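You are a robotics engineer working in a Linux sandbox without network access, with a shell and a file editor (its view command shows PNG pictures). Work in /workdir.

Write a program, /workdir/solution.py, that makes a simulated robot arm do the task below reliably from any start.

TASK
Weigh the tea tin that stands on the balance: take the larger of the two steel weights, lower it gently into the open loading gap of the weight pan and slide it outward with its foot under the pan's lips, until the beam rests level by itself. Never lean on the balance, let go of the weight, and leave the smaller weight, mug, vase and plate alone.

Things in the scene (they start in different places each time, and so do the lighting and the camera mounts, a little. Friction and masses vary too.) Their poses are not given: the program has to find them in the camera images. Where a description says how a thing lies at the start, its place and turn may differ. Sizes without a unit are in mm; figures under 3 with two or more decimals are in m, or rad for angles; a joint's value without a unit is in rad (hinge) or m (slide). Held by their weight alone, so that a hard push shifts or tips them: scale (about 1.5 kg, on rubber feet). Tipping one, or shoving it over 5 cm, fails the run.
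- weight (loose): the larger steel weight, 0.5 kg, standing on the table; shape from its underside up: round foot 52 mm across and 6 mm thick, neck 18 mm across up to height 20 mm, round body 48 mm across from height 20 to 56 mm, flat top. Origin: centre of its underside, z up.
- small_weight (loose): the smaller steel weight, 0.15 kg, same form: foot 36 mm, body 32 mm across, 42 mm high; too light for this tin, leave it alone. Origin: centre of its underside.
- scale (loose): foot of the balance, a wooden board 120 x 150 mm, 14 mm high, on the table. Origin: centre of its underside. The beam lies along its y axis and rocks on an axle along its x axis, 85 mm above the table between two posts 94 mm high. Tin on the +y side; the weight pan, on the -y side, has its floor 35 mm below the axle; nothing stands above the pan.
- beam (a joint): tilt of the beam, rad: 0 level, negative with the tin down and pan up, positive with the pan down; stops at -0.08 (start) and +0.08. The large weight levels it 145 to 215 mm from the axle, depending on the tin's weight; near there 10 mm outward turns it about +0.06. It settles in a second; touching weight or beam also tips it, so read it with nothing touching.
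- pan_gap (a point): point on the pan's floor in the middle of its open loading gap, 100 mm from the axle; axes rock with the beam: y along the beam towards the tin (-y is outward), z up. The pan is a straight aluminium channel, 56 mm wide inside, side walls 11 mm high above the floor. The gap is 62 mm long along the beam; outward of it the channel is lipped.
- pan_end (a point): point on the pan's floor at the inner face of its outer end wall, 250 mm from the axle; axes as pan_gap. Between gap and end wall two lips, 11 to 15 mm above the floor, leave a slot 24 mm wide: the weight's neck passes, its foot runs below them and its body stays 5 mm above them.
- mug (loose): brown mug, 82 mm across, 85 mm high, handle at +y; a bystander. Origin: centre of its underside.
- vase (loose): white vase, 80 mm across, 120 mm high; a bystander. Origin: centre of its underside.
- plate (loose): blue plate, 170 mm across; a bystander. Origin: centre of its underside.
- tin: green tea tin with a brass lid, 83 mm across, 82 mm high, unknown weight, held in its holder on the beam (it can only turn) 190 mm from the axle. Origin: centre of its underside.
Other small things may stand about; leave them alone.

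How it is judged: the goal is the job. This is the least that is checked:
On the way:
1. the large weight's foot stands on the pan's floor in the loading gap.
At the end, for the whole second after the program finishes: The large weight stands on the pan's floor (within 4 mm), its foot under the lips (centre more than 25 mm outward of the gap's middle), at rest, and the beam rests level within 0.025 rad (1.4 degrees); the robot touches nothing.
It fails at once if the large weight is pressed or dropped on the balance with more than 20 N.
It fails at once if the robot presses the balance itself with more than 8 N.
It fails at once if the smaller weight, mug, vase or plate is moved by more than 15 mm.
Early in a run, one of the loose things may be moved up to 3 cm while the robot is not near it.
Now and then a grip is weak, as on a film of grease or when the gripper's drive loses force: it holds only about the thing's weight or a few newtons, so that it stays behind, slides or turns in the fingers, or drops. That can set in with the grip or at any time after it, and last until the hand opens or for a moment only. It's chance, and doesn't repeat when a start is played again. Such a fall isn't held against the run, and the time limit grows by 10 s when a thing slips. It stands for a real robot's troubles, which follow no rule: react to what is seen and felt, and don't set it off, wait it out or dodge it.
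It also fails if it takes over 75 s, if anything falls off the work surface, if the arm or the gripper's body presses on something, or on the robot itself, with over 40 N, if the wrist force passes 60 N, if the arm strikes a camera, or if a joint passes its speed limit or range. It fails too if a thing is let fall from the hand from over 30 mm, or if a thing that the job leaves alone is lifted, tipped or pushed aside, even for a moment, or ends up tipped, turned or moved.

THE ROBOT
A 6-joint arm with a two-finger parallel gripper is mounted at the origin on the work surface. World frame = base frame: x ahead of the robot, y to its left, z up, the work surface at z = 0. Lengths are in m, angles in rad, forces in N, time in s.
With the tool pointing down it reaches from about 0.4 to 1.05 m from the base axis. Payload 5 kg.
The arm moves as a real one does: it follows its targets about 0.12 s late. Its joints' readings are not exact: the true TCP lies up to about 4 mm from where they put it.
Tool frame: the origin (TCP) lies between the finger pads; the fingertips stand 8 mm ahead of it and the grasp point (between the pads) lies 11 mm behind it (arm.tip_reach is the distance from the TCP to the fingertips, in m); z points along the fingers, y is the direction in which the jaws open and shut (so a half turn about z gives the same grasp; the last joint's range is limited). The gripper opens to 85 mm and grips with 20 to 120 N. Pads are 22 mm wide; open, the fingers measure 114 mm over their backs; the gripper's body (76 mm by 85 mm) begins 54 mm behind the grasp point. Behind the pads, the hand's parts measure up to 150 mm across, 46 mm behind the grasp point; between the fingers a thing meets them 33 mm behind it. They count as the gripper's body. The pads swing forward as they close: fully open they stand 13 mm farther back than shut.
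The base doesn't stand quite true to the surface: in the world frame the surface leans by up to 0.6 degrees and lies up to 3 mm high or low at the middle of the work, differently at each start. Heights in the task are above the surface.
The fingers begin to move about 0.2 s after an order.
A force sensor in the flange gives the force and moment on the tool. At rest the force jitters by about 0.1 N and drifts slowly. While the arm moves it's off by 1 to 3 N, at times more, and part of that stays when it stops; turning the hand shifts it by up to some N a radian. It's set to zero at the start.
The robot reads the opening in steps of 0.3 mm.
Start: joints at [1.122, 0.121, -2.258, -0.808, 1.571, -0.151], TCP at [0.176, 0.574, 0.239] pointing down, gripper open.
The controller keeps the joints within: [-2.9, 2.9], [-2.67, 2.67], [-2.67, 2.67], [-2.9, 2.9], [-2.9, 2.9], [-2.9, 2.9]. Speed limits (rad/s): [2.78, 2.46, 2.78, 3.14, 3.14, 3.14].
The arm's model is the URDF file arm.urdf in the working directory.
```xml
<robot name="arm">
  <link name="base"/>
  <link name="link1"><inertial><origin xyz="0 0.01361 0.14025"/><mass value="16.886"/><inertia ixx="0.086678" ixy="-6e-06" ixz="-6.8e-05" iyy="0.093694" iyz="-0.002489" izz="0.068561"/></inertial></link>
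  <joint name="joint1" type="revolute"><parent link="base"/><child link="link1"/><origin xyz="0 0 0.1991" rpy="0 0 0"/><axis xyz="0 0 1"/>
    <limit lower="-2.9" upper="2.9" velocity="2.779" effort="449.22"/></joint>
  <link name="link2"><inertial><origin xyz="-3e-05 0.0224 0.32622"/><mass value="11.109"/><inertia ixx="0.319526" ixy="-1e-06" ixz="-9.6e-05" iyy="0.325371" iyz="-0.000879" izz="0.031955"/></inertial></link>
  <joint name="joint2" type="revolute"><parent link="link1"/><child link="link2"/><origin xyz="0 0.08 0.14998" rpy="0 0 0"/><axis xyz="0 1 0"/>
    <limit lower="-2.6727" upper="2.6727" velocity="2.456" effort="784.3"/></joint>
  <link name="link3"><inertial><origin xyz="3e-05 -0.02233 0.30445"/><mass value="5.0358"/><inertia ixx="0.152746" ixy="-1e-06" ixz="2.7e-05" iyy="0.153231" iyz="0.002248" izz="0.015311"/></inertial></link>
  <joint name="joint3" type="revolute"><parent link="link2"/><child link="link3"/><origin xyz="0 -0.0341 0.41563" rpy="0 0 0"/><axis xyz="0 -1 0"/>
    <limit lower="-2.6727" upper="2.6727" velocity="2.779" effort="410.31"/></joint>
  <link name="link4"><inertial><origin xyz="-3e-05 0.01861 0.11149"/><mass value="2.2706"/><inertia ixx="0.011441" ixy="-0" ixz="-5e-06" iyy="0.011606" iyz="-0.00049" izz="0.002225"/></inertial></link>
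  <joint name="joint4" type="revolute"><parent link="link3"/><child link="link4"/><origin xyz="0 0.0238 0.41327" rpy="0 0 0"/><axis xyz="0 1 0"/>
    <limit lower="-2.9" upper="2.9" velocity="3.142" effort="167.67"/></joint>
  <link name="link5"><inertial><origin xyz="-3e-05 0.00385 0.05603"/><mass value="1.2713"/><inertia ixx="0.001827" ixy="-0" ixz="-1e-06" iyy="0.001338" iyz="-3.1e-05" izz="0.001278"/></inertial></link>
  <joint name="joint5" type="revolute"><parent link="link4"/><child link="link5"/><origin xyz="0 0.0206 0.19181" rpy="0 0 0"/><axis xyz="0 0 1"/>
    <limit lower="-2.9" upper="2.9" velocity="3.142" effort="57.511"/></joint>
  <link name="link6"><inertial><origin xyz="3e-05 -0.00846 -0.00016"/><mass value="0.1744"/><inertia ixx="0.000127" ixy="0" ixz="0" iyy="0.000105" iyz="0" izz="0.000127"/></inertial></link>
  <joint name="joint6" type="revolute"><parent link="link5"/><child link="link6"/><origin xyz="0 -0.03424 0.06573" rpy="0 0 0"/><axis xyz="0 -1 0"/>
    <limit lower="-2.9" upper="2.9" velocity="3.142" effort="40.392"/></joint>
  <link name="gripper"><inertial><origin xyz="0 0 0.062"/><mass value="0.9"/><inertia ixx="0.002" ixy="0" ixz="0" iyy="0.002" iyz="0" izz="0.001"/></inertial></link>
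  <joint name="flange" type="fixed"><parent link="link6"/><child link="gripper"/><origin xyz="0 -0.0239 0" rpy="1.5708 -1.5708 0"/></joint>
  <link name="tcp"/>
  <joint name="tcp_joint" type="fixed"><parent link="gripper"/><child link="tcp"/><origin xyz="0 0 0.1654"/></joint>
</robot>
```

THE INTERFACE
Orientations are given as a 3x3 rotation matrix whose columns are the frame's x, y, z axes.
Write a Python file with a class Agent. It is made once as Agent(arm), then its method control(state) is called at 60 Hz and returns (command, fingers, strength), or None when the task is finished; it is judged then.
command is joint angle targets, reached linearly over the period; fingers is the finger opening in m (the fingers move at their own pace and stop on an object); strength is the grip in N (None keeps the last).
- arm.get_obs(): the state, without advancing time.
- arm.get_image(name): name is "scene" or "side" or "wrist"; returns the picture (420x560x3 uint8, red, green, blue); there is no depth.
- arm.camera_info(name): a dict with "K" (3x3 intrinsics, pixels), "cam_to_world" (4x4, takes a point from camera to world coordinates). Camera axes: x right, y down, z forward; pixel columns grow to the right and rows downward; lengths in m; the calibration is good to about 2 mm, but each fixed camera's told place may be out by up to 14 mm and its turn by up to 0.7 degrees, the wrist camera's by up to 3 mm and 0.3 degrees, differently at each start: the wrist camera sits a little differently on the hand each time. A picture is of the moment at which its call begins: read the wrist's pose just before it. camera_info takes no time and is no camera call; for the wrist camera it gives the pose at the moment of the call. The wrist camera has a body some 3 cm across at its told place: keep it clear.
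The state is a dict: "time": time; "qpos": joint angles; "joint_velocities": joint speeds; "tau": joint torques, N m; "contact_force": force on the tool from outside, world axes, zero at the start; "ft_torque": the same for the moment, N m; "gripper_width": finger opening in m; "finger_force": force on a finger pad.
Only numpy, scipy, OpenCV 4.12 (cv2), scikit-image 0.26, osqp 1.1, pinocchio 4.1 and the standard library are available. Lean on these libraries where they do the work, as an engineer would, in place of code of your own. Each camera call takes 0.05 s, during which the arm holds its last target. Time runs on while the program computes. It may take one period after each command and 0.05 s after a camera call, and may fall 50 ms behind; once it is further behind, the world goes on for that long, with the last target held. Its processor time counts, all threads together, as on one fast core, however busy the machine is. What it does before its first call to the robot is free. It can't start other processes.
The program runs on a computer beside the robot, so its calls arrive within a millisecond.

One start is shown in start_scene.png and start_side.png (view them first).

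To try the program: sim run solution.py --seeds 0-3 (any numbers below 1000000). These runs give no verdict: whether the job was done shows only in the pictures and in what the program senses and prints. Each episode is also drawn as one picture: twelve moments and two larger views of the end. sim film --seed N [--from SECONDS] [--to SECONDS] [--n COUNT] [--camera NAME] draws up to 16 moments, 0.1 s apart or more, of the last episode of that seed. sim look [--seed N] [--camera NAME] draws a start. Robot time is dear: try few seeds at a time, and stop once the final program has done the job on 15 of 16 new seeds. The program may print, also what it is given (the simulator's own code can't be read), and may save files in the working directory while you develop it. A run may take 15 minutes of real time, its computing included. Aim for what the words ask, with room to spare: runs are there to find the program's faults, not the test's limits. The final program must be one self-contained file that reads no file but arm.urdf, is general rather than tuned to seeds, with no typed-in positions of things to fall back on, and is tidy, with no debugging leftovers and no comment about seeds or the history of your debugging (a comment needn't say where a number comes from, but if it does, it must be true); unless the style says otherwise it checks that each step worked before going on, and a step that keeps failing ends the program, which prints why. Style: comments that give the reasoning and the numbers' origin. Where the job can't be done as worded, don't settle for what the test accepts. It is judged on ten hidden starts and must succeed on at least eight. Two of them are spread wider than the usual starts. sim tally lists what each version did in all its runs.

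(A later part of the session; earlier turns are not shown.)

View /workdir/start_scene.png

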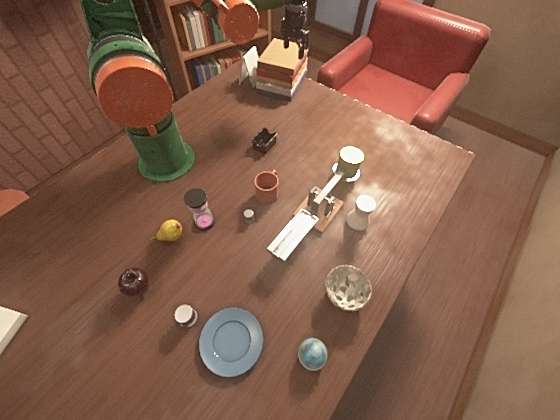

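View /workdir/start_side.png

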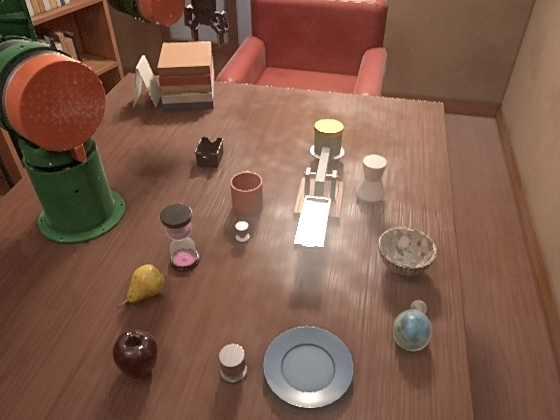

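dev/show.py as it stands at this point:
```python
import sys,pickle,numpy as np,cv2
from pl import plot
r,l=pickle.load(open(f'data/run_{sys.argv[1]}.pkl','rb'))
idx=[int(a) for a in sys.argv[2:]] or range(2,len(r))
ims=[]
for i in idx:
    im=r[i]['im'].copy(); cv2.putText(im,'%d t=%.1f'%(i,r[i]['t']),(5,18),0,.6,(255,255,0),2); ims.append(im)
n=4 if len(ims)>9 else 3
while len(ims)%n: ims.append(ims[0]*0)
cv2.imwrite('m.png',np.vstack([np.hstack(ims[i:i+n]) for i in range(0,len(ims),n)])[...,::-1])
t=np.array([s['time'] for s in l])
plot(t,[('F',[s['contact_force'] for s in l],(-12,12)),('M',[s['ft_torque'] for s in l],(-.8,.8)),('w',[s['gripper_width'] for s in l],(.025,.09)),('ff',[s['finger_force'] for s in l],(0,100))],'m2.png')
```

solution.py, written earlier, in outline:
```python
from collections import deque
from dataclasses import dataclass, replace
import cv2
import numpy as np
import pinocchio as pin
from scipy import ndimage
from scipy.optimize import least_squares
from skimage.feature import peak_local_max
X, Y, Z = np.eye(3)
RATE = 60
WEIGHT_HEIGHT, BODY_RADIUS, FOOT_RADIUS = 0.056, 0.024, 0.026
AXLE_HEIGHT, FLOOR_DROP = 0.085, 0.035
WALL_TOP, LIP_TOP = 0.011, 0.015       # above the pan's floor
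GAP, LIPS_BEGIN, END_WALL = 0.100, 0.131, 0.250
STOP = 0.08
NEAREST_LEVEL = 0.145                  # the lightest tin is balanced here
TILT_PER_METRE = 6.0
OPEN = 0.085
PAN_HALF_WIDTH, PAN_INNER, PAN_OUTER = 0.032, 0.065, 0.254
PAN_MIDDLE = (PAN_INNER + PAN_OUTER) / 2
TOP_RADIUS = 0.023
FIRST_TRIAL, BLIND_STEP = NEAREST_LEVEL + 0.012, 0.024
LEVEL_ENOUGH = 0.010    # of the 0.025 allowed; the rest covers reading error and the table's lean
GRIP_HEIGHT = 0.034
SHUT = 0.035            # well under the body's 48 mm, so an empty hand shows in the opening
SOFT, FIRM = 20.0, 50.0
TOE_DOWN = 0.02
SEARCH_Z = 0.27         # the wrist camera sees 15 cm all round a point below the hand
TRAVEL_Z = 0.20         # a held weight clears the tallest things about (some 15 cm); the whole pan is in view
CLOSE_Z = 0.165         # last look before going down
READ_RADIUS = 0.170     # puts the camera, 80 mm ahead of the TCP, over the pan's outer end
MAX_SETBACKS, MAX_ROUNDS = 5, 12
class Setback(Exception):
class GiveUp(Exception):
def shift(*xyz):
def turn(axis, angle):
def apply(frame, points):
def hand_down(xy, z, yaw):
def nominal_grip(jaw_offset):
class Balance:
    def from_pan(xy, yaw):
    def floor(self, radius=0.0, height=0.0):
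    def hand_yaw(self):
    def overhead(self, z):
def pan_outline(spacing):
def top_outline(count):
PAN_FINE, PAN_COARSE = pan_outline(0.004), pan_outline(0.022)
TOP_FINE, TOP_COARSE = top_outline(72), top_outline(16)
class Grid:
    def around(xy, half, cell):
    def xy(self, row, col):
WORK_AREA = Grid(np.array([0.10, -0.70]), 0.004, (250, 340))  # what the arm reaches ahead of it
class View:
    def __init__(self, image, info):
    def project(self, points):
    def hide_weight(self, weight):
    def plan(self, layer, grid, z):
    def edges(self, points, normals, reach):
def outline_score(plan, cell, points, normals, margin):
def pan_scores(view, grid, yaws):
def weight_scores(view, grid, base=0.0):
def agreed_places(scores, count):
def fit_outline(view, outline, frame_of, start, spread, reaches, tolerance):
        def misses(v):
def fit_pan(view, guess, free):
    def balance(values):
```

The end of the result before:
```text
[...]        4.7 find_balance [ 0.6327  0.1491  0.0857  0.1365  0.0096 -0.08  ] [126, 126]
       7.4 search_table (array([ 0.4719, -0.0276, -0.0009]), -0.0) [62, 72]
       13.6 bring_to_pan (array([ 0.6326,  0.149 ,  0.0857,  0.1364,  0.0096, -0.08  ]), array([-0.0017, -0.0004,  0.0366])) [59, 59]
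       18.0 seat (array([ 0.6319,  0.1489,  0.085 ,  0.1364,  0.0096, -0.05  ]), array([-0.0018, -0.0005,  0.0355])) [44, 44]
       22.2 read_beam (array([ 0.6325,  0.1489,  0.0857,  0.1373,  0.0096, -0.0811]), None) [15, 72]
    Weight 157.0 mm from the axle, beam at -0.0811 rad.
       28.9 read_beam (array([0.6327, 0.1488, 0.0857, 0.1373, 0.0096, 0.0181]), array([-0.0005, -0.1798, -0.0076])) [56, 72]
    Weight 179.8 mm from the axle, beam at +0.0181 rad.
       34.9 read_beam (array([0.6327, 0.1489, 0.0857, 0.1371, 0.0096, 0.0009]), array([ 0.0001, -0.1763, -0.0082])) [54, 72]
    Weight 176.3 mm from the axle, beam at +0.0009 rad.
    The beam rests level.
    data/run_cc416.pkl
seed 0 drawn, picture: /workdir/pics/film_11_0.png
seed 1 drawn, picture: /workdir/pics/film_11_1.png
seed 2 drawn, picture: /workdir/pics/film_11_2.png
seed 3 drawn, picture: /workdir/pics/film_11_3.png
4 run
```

```bash
cd /workdir; sim film --seed 0 --from 7.4 --to 8.7 --n 8 --camera side; python3 dev/show.py 6bdf0
```

View /workdir/pics/film_11_0.png

View /workdir/m.png

View /workdir/m2.png

```text
picture: /workdir/pics/part_0_0.png
```

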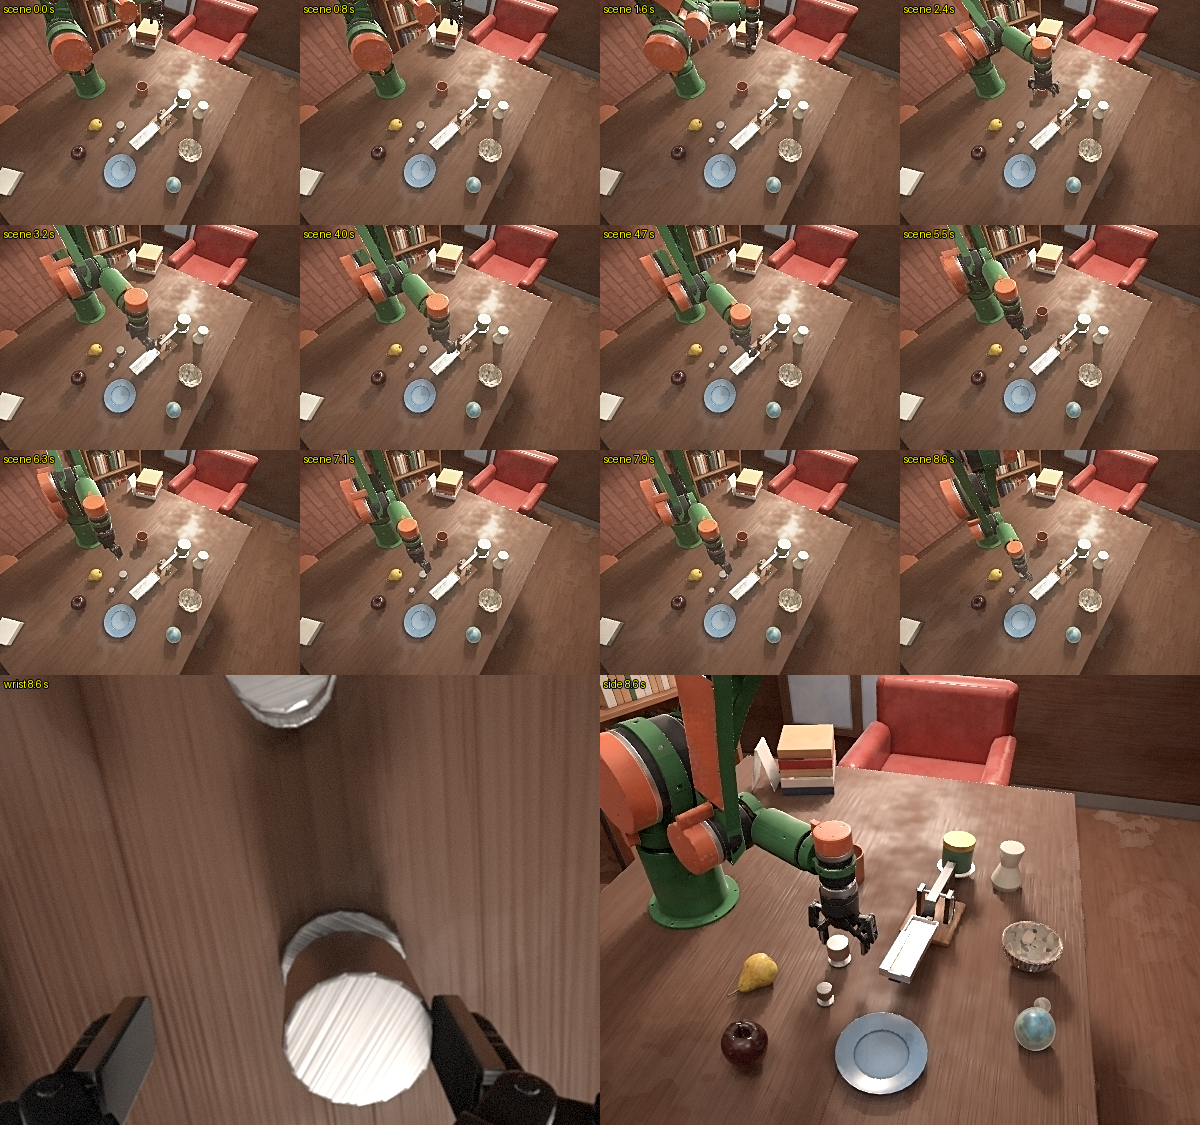

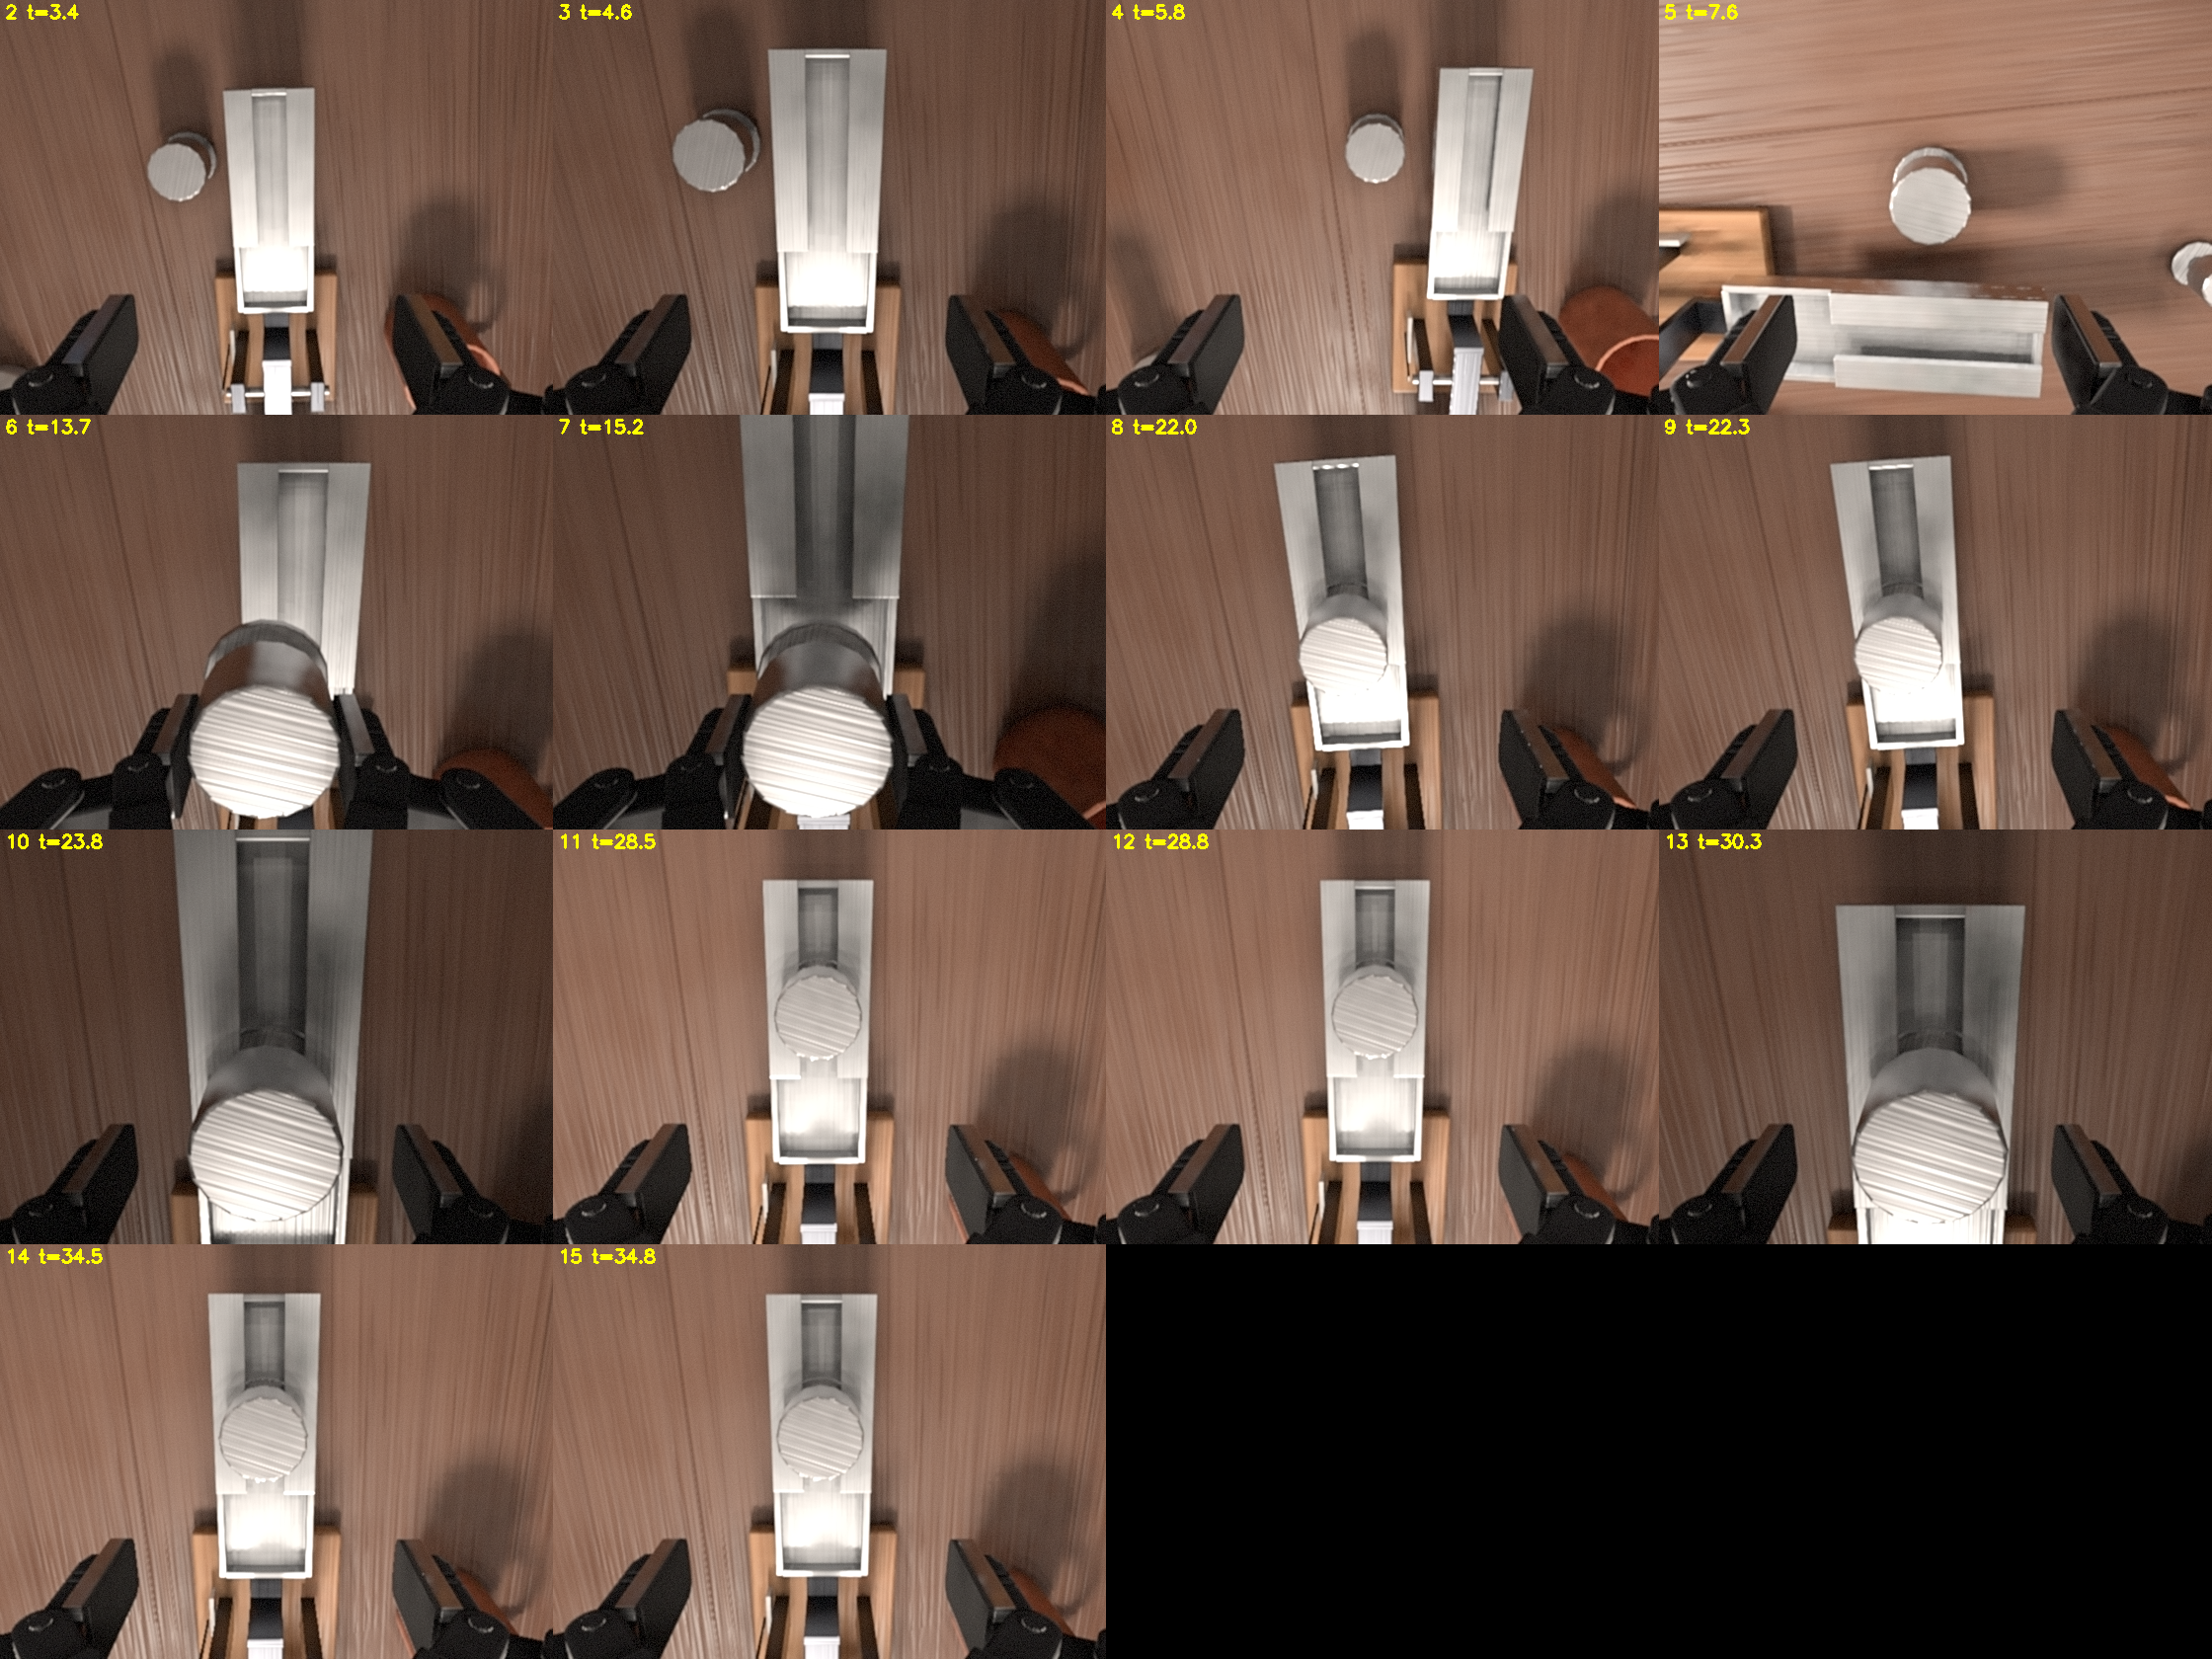

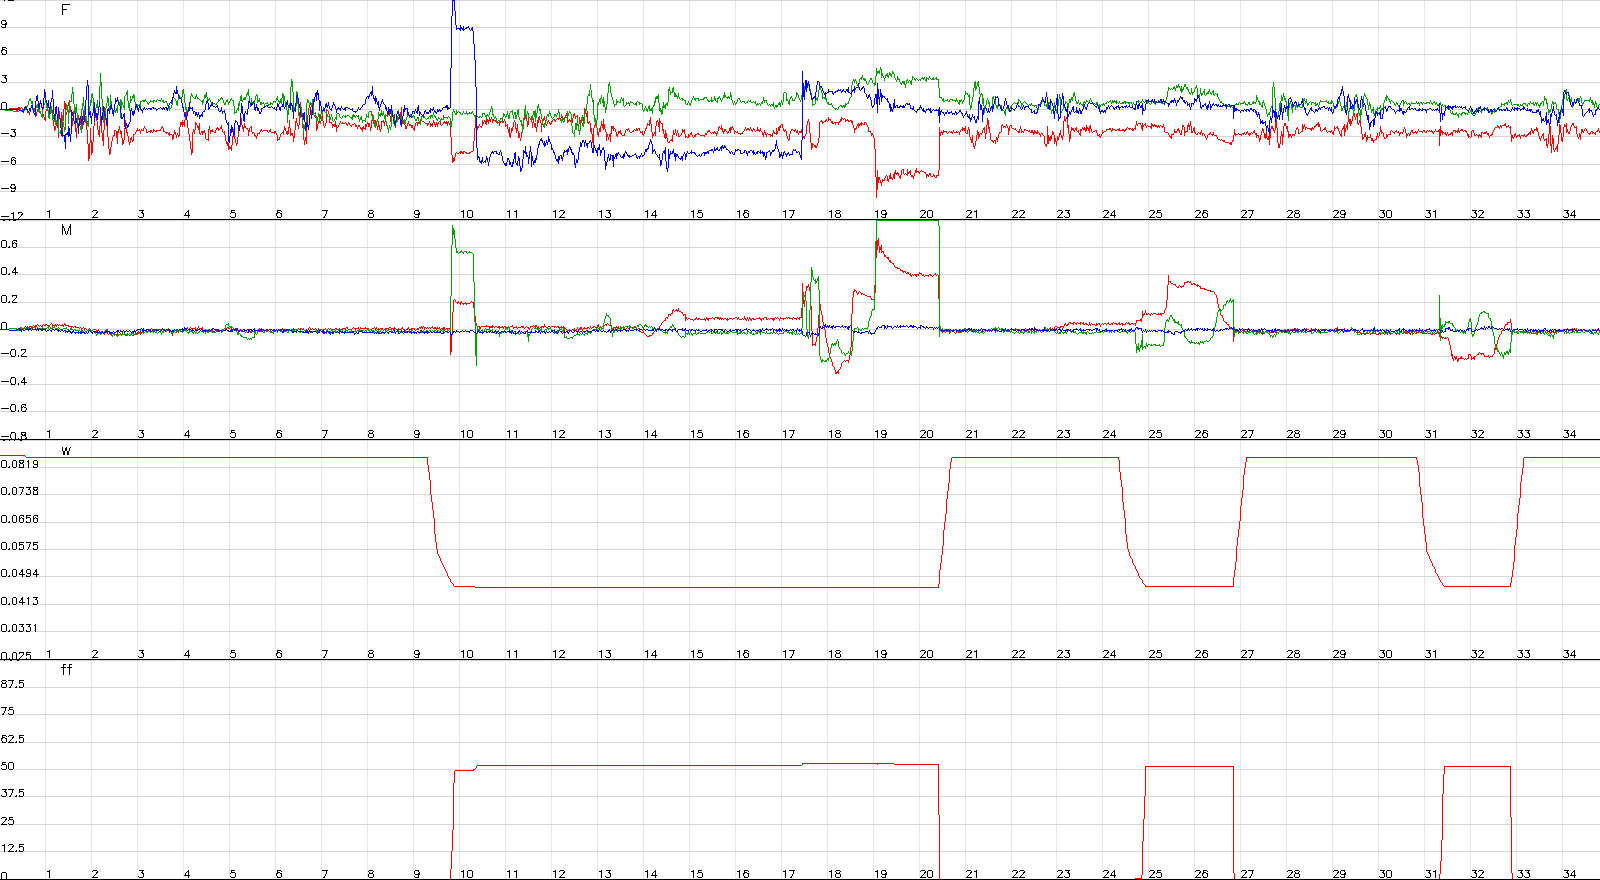

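```bash
cd /workdir; cat > dev/reach.py <<'E'
import sys; sys.path.insert(0,'.')
from solution import *
np.set_printoptions(precision=2,suppress=True,linewidth=170)
m=pin.buildModelFromUrdf('arm.urdf');d=m.createData();f=m.getFrameId('tcp')
def ik(g,q):
    for _ in range(60):
        pin.framesForwardKinematics(m,d,q); e=pin.log6(d.oMf[f].actInv(g)).vector
        if abs(e).max()<1e-6: return q
        s=np.linalg.solve(pin.computeFrameJacobian(m,d,q,f),e); q=q+s*min(1,.4/abs(s).max())
    return q*np.nan
q0=np.array([-0.1511,0.1659,-2.2733,-0.8684,1.5708,1.4197])
for z in (.03,.045,.06,.085,.1,.12,.16,.2,.27):
    print(z,[min(r for r in np.arange(.3,.5,.002) if ik(hand_down((r,0),z,-1.57),q0)[2]>l).round(3) for l in (-2.67,-2.645)])
def grip(psi,phi): return shift(0,0,.048)*turn(Z,-np.pi/2+psi)*turn(Y,-phi)*turn(X,np.pi)*shift(0,0,.014)
for y,yaw in ((.2,-.35),(.1,-.35),(.2,0),(.05,0),(.2,.35),(.05,.35)):
    print('y',y,'yaw',yaw)
    for phi in (0,.3,.45,.6):
        row=[]
        for psi in ((0,) if phi==0 else (0,-20,-35,-50,-65,-130)):
            ok=[]
            for x in np.arange(.32,.58,.01):
                b=Balance(x,y,.085,yaw); Q=np.array([ik(b.floor(r,h)*grip(np.radians(psi),phi),q0*[1,1,1,1,1,1 if psi>-100 else -1]) for r,h in ((.1,.03),(.16,0),(.22,0))])
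                if Q[:,2].min()>-2.645 and abs(Q[:,5]).max()<2.8: ok.append(x)
            row.append((psi,round(float(min(ok)),2) if ok else None))
        print('  ',phi,row)
E
python3 dev/reach.py; python3 dev/show.py cc416 8 9 11 
```

View /workdir/m.png

```text
0.03 [np.float64(0.436), np.float64(0.448)]
0.045 [np.float64(0.444), np.float64(0.454)]
0.06 [np.float64(0.45), np.float64(0.46)]
0.085 [np.float64(0.456), np.float64(0.468)]
0.1 [np.float64(0.46), np.float64(0.47)]
0.12 [np.float64(0.462), np.float64(0.47)]
0.16 [np.float64(0.458), np.float64(0.468)]
0.2 [np.float64(0.446), np.float64(0.458)]
0.27 [np.float64(0.398), np.float64(0.412)]
y 0.2 yaw -0.35
   0 [(0, 0.54)]
   0.3 [(0, 0.52), (-20, 0.5), (-35, 0.48), (-50, None), (-65, None), (-130, 0.5)]
   0.45 [(0, 0.5), (-20, 0.46), (-35, 0.44), (-50, None), (-65, None), (-130, 0.47)]
   0.6 [(0, 0.48), (-20, 0.43), (-35, 0.56), (-50, None), (-65, None), (-130, 0.43)]
y 0.1 yaw -0.35
   0 [(0, 0.53)]
   0.3 [(0, 0.52), (-20, 0.5), (-35, 0.49), (-50, 0.47), (-65, None), (-130, 0.48)]
   0.45 [(0, 0.51), (-20, 0.48), (-35, 0.45), (-50, 0.43), (-65, None), (-130, 0.44)]
   0.6 [(0, 0.5), (-20, 0.45), (-35, 0.42), (-50, None), (-65, None), (-130, 0.4)]
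y 0.2 yaw 0
   0 [(0, 0.47)]
   0.3 [(0, 0.47), (-20, 0.45), (-35, 0.43), (-50, 0.42), (-65, None), (-130, 0.42)]
   0.45 [(0, 0.46), (-20, 0.43), (-35, 0.41), (-50, 0.38), (-65, None), (-130, 0.38)]
   0.6 [(0, 0.45), (-20, 0.41), (-35, 0.38), (-50, 0.34), (-65, None), (-130, 0.42)]
y 0.05 yaw 0
   0 [(0, 0.47)]
   0.3 [(0, 0.47), (-20, 0.45), (-35, 0.44), (-50, 0.42), (-65, 0.41), (-130, None)]
   0.45 [(0, 0.47), (-20, 0.44), (-35, 0.42), (-50, 0.4), (-65, 0.37), (-130, None)]
   0.6 [(0, 0.46), (-20, 0.43), (-35, 0.4), (-50, 0.37), (-65, 0.33), (-130, None)]
y 0.2 yaw 0.35
   0 [(0, 0.43)]
   0.3 [(0, 0.43), (-20, 0.41), (-35, 0.39), (-50, 0.38), (-65, 0.36), (-130, None)]
   0.45 [(0, 0.42), (-20, 0.39), (-35, 0.37), (-50, 0.35), (-65, 0.33), (-130, None)]
   0.6 [(0, 0.42), (-20, 0.38), (-35, 0.35), (-50, 0.32), (-65, 0.32), (-130, None)]
y 0.05 yaw 0.35
   0 [(0, 0.45)]
   0.3 [(0, 0.45), (-20, 0.44), (-35, 0.43), (-50, 0.41), (-65, 0.4), (-130, None)]
   0.45 [(0, 0.45), (-20, 0.44), (-35, 0.42), (-50, 0.39), (-65, 0.37), (-130, None)]
   0.6 [(0, 0.43), (-20, 0.43), (-35, 0.4), (-50, 0.37), (-65, 0.33), (-130, None)]
```

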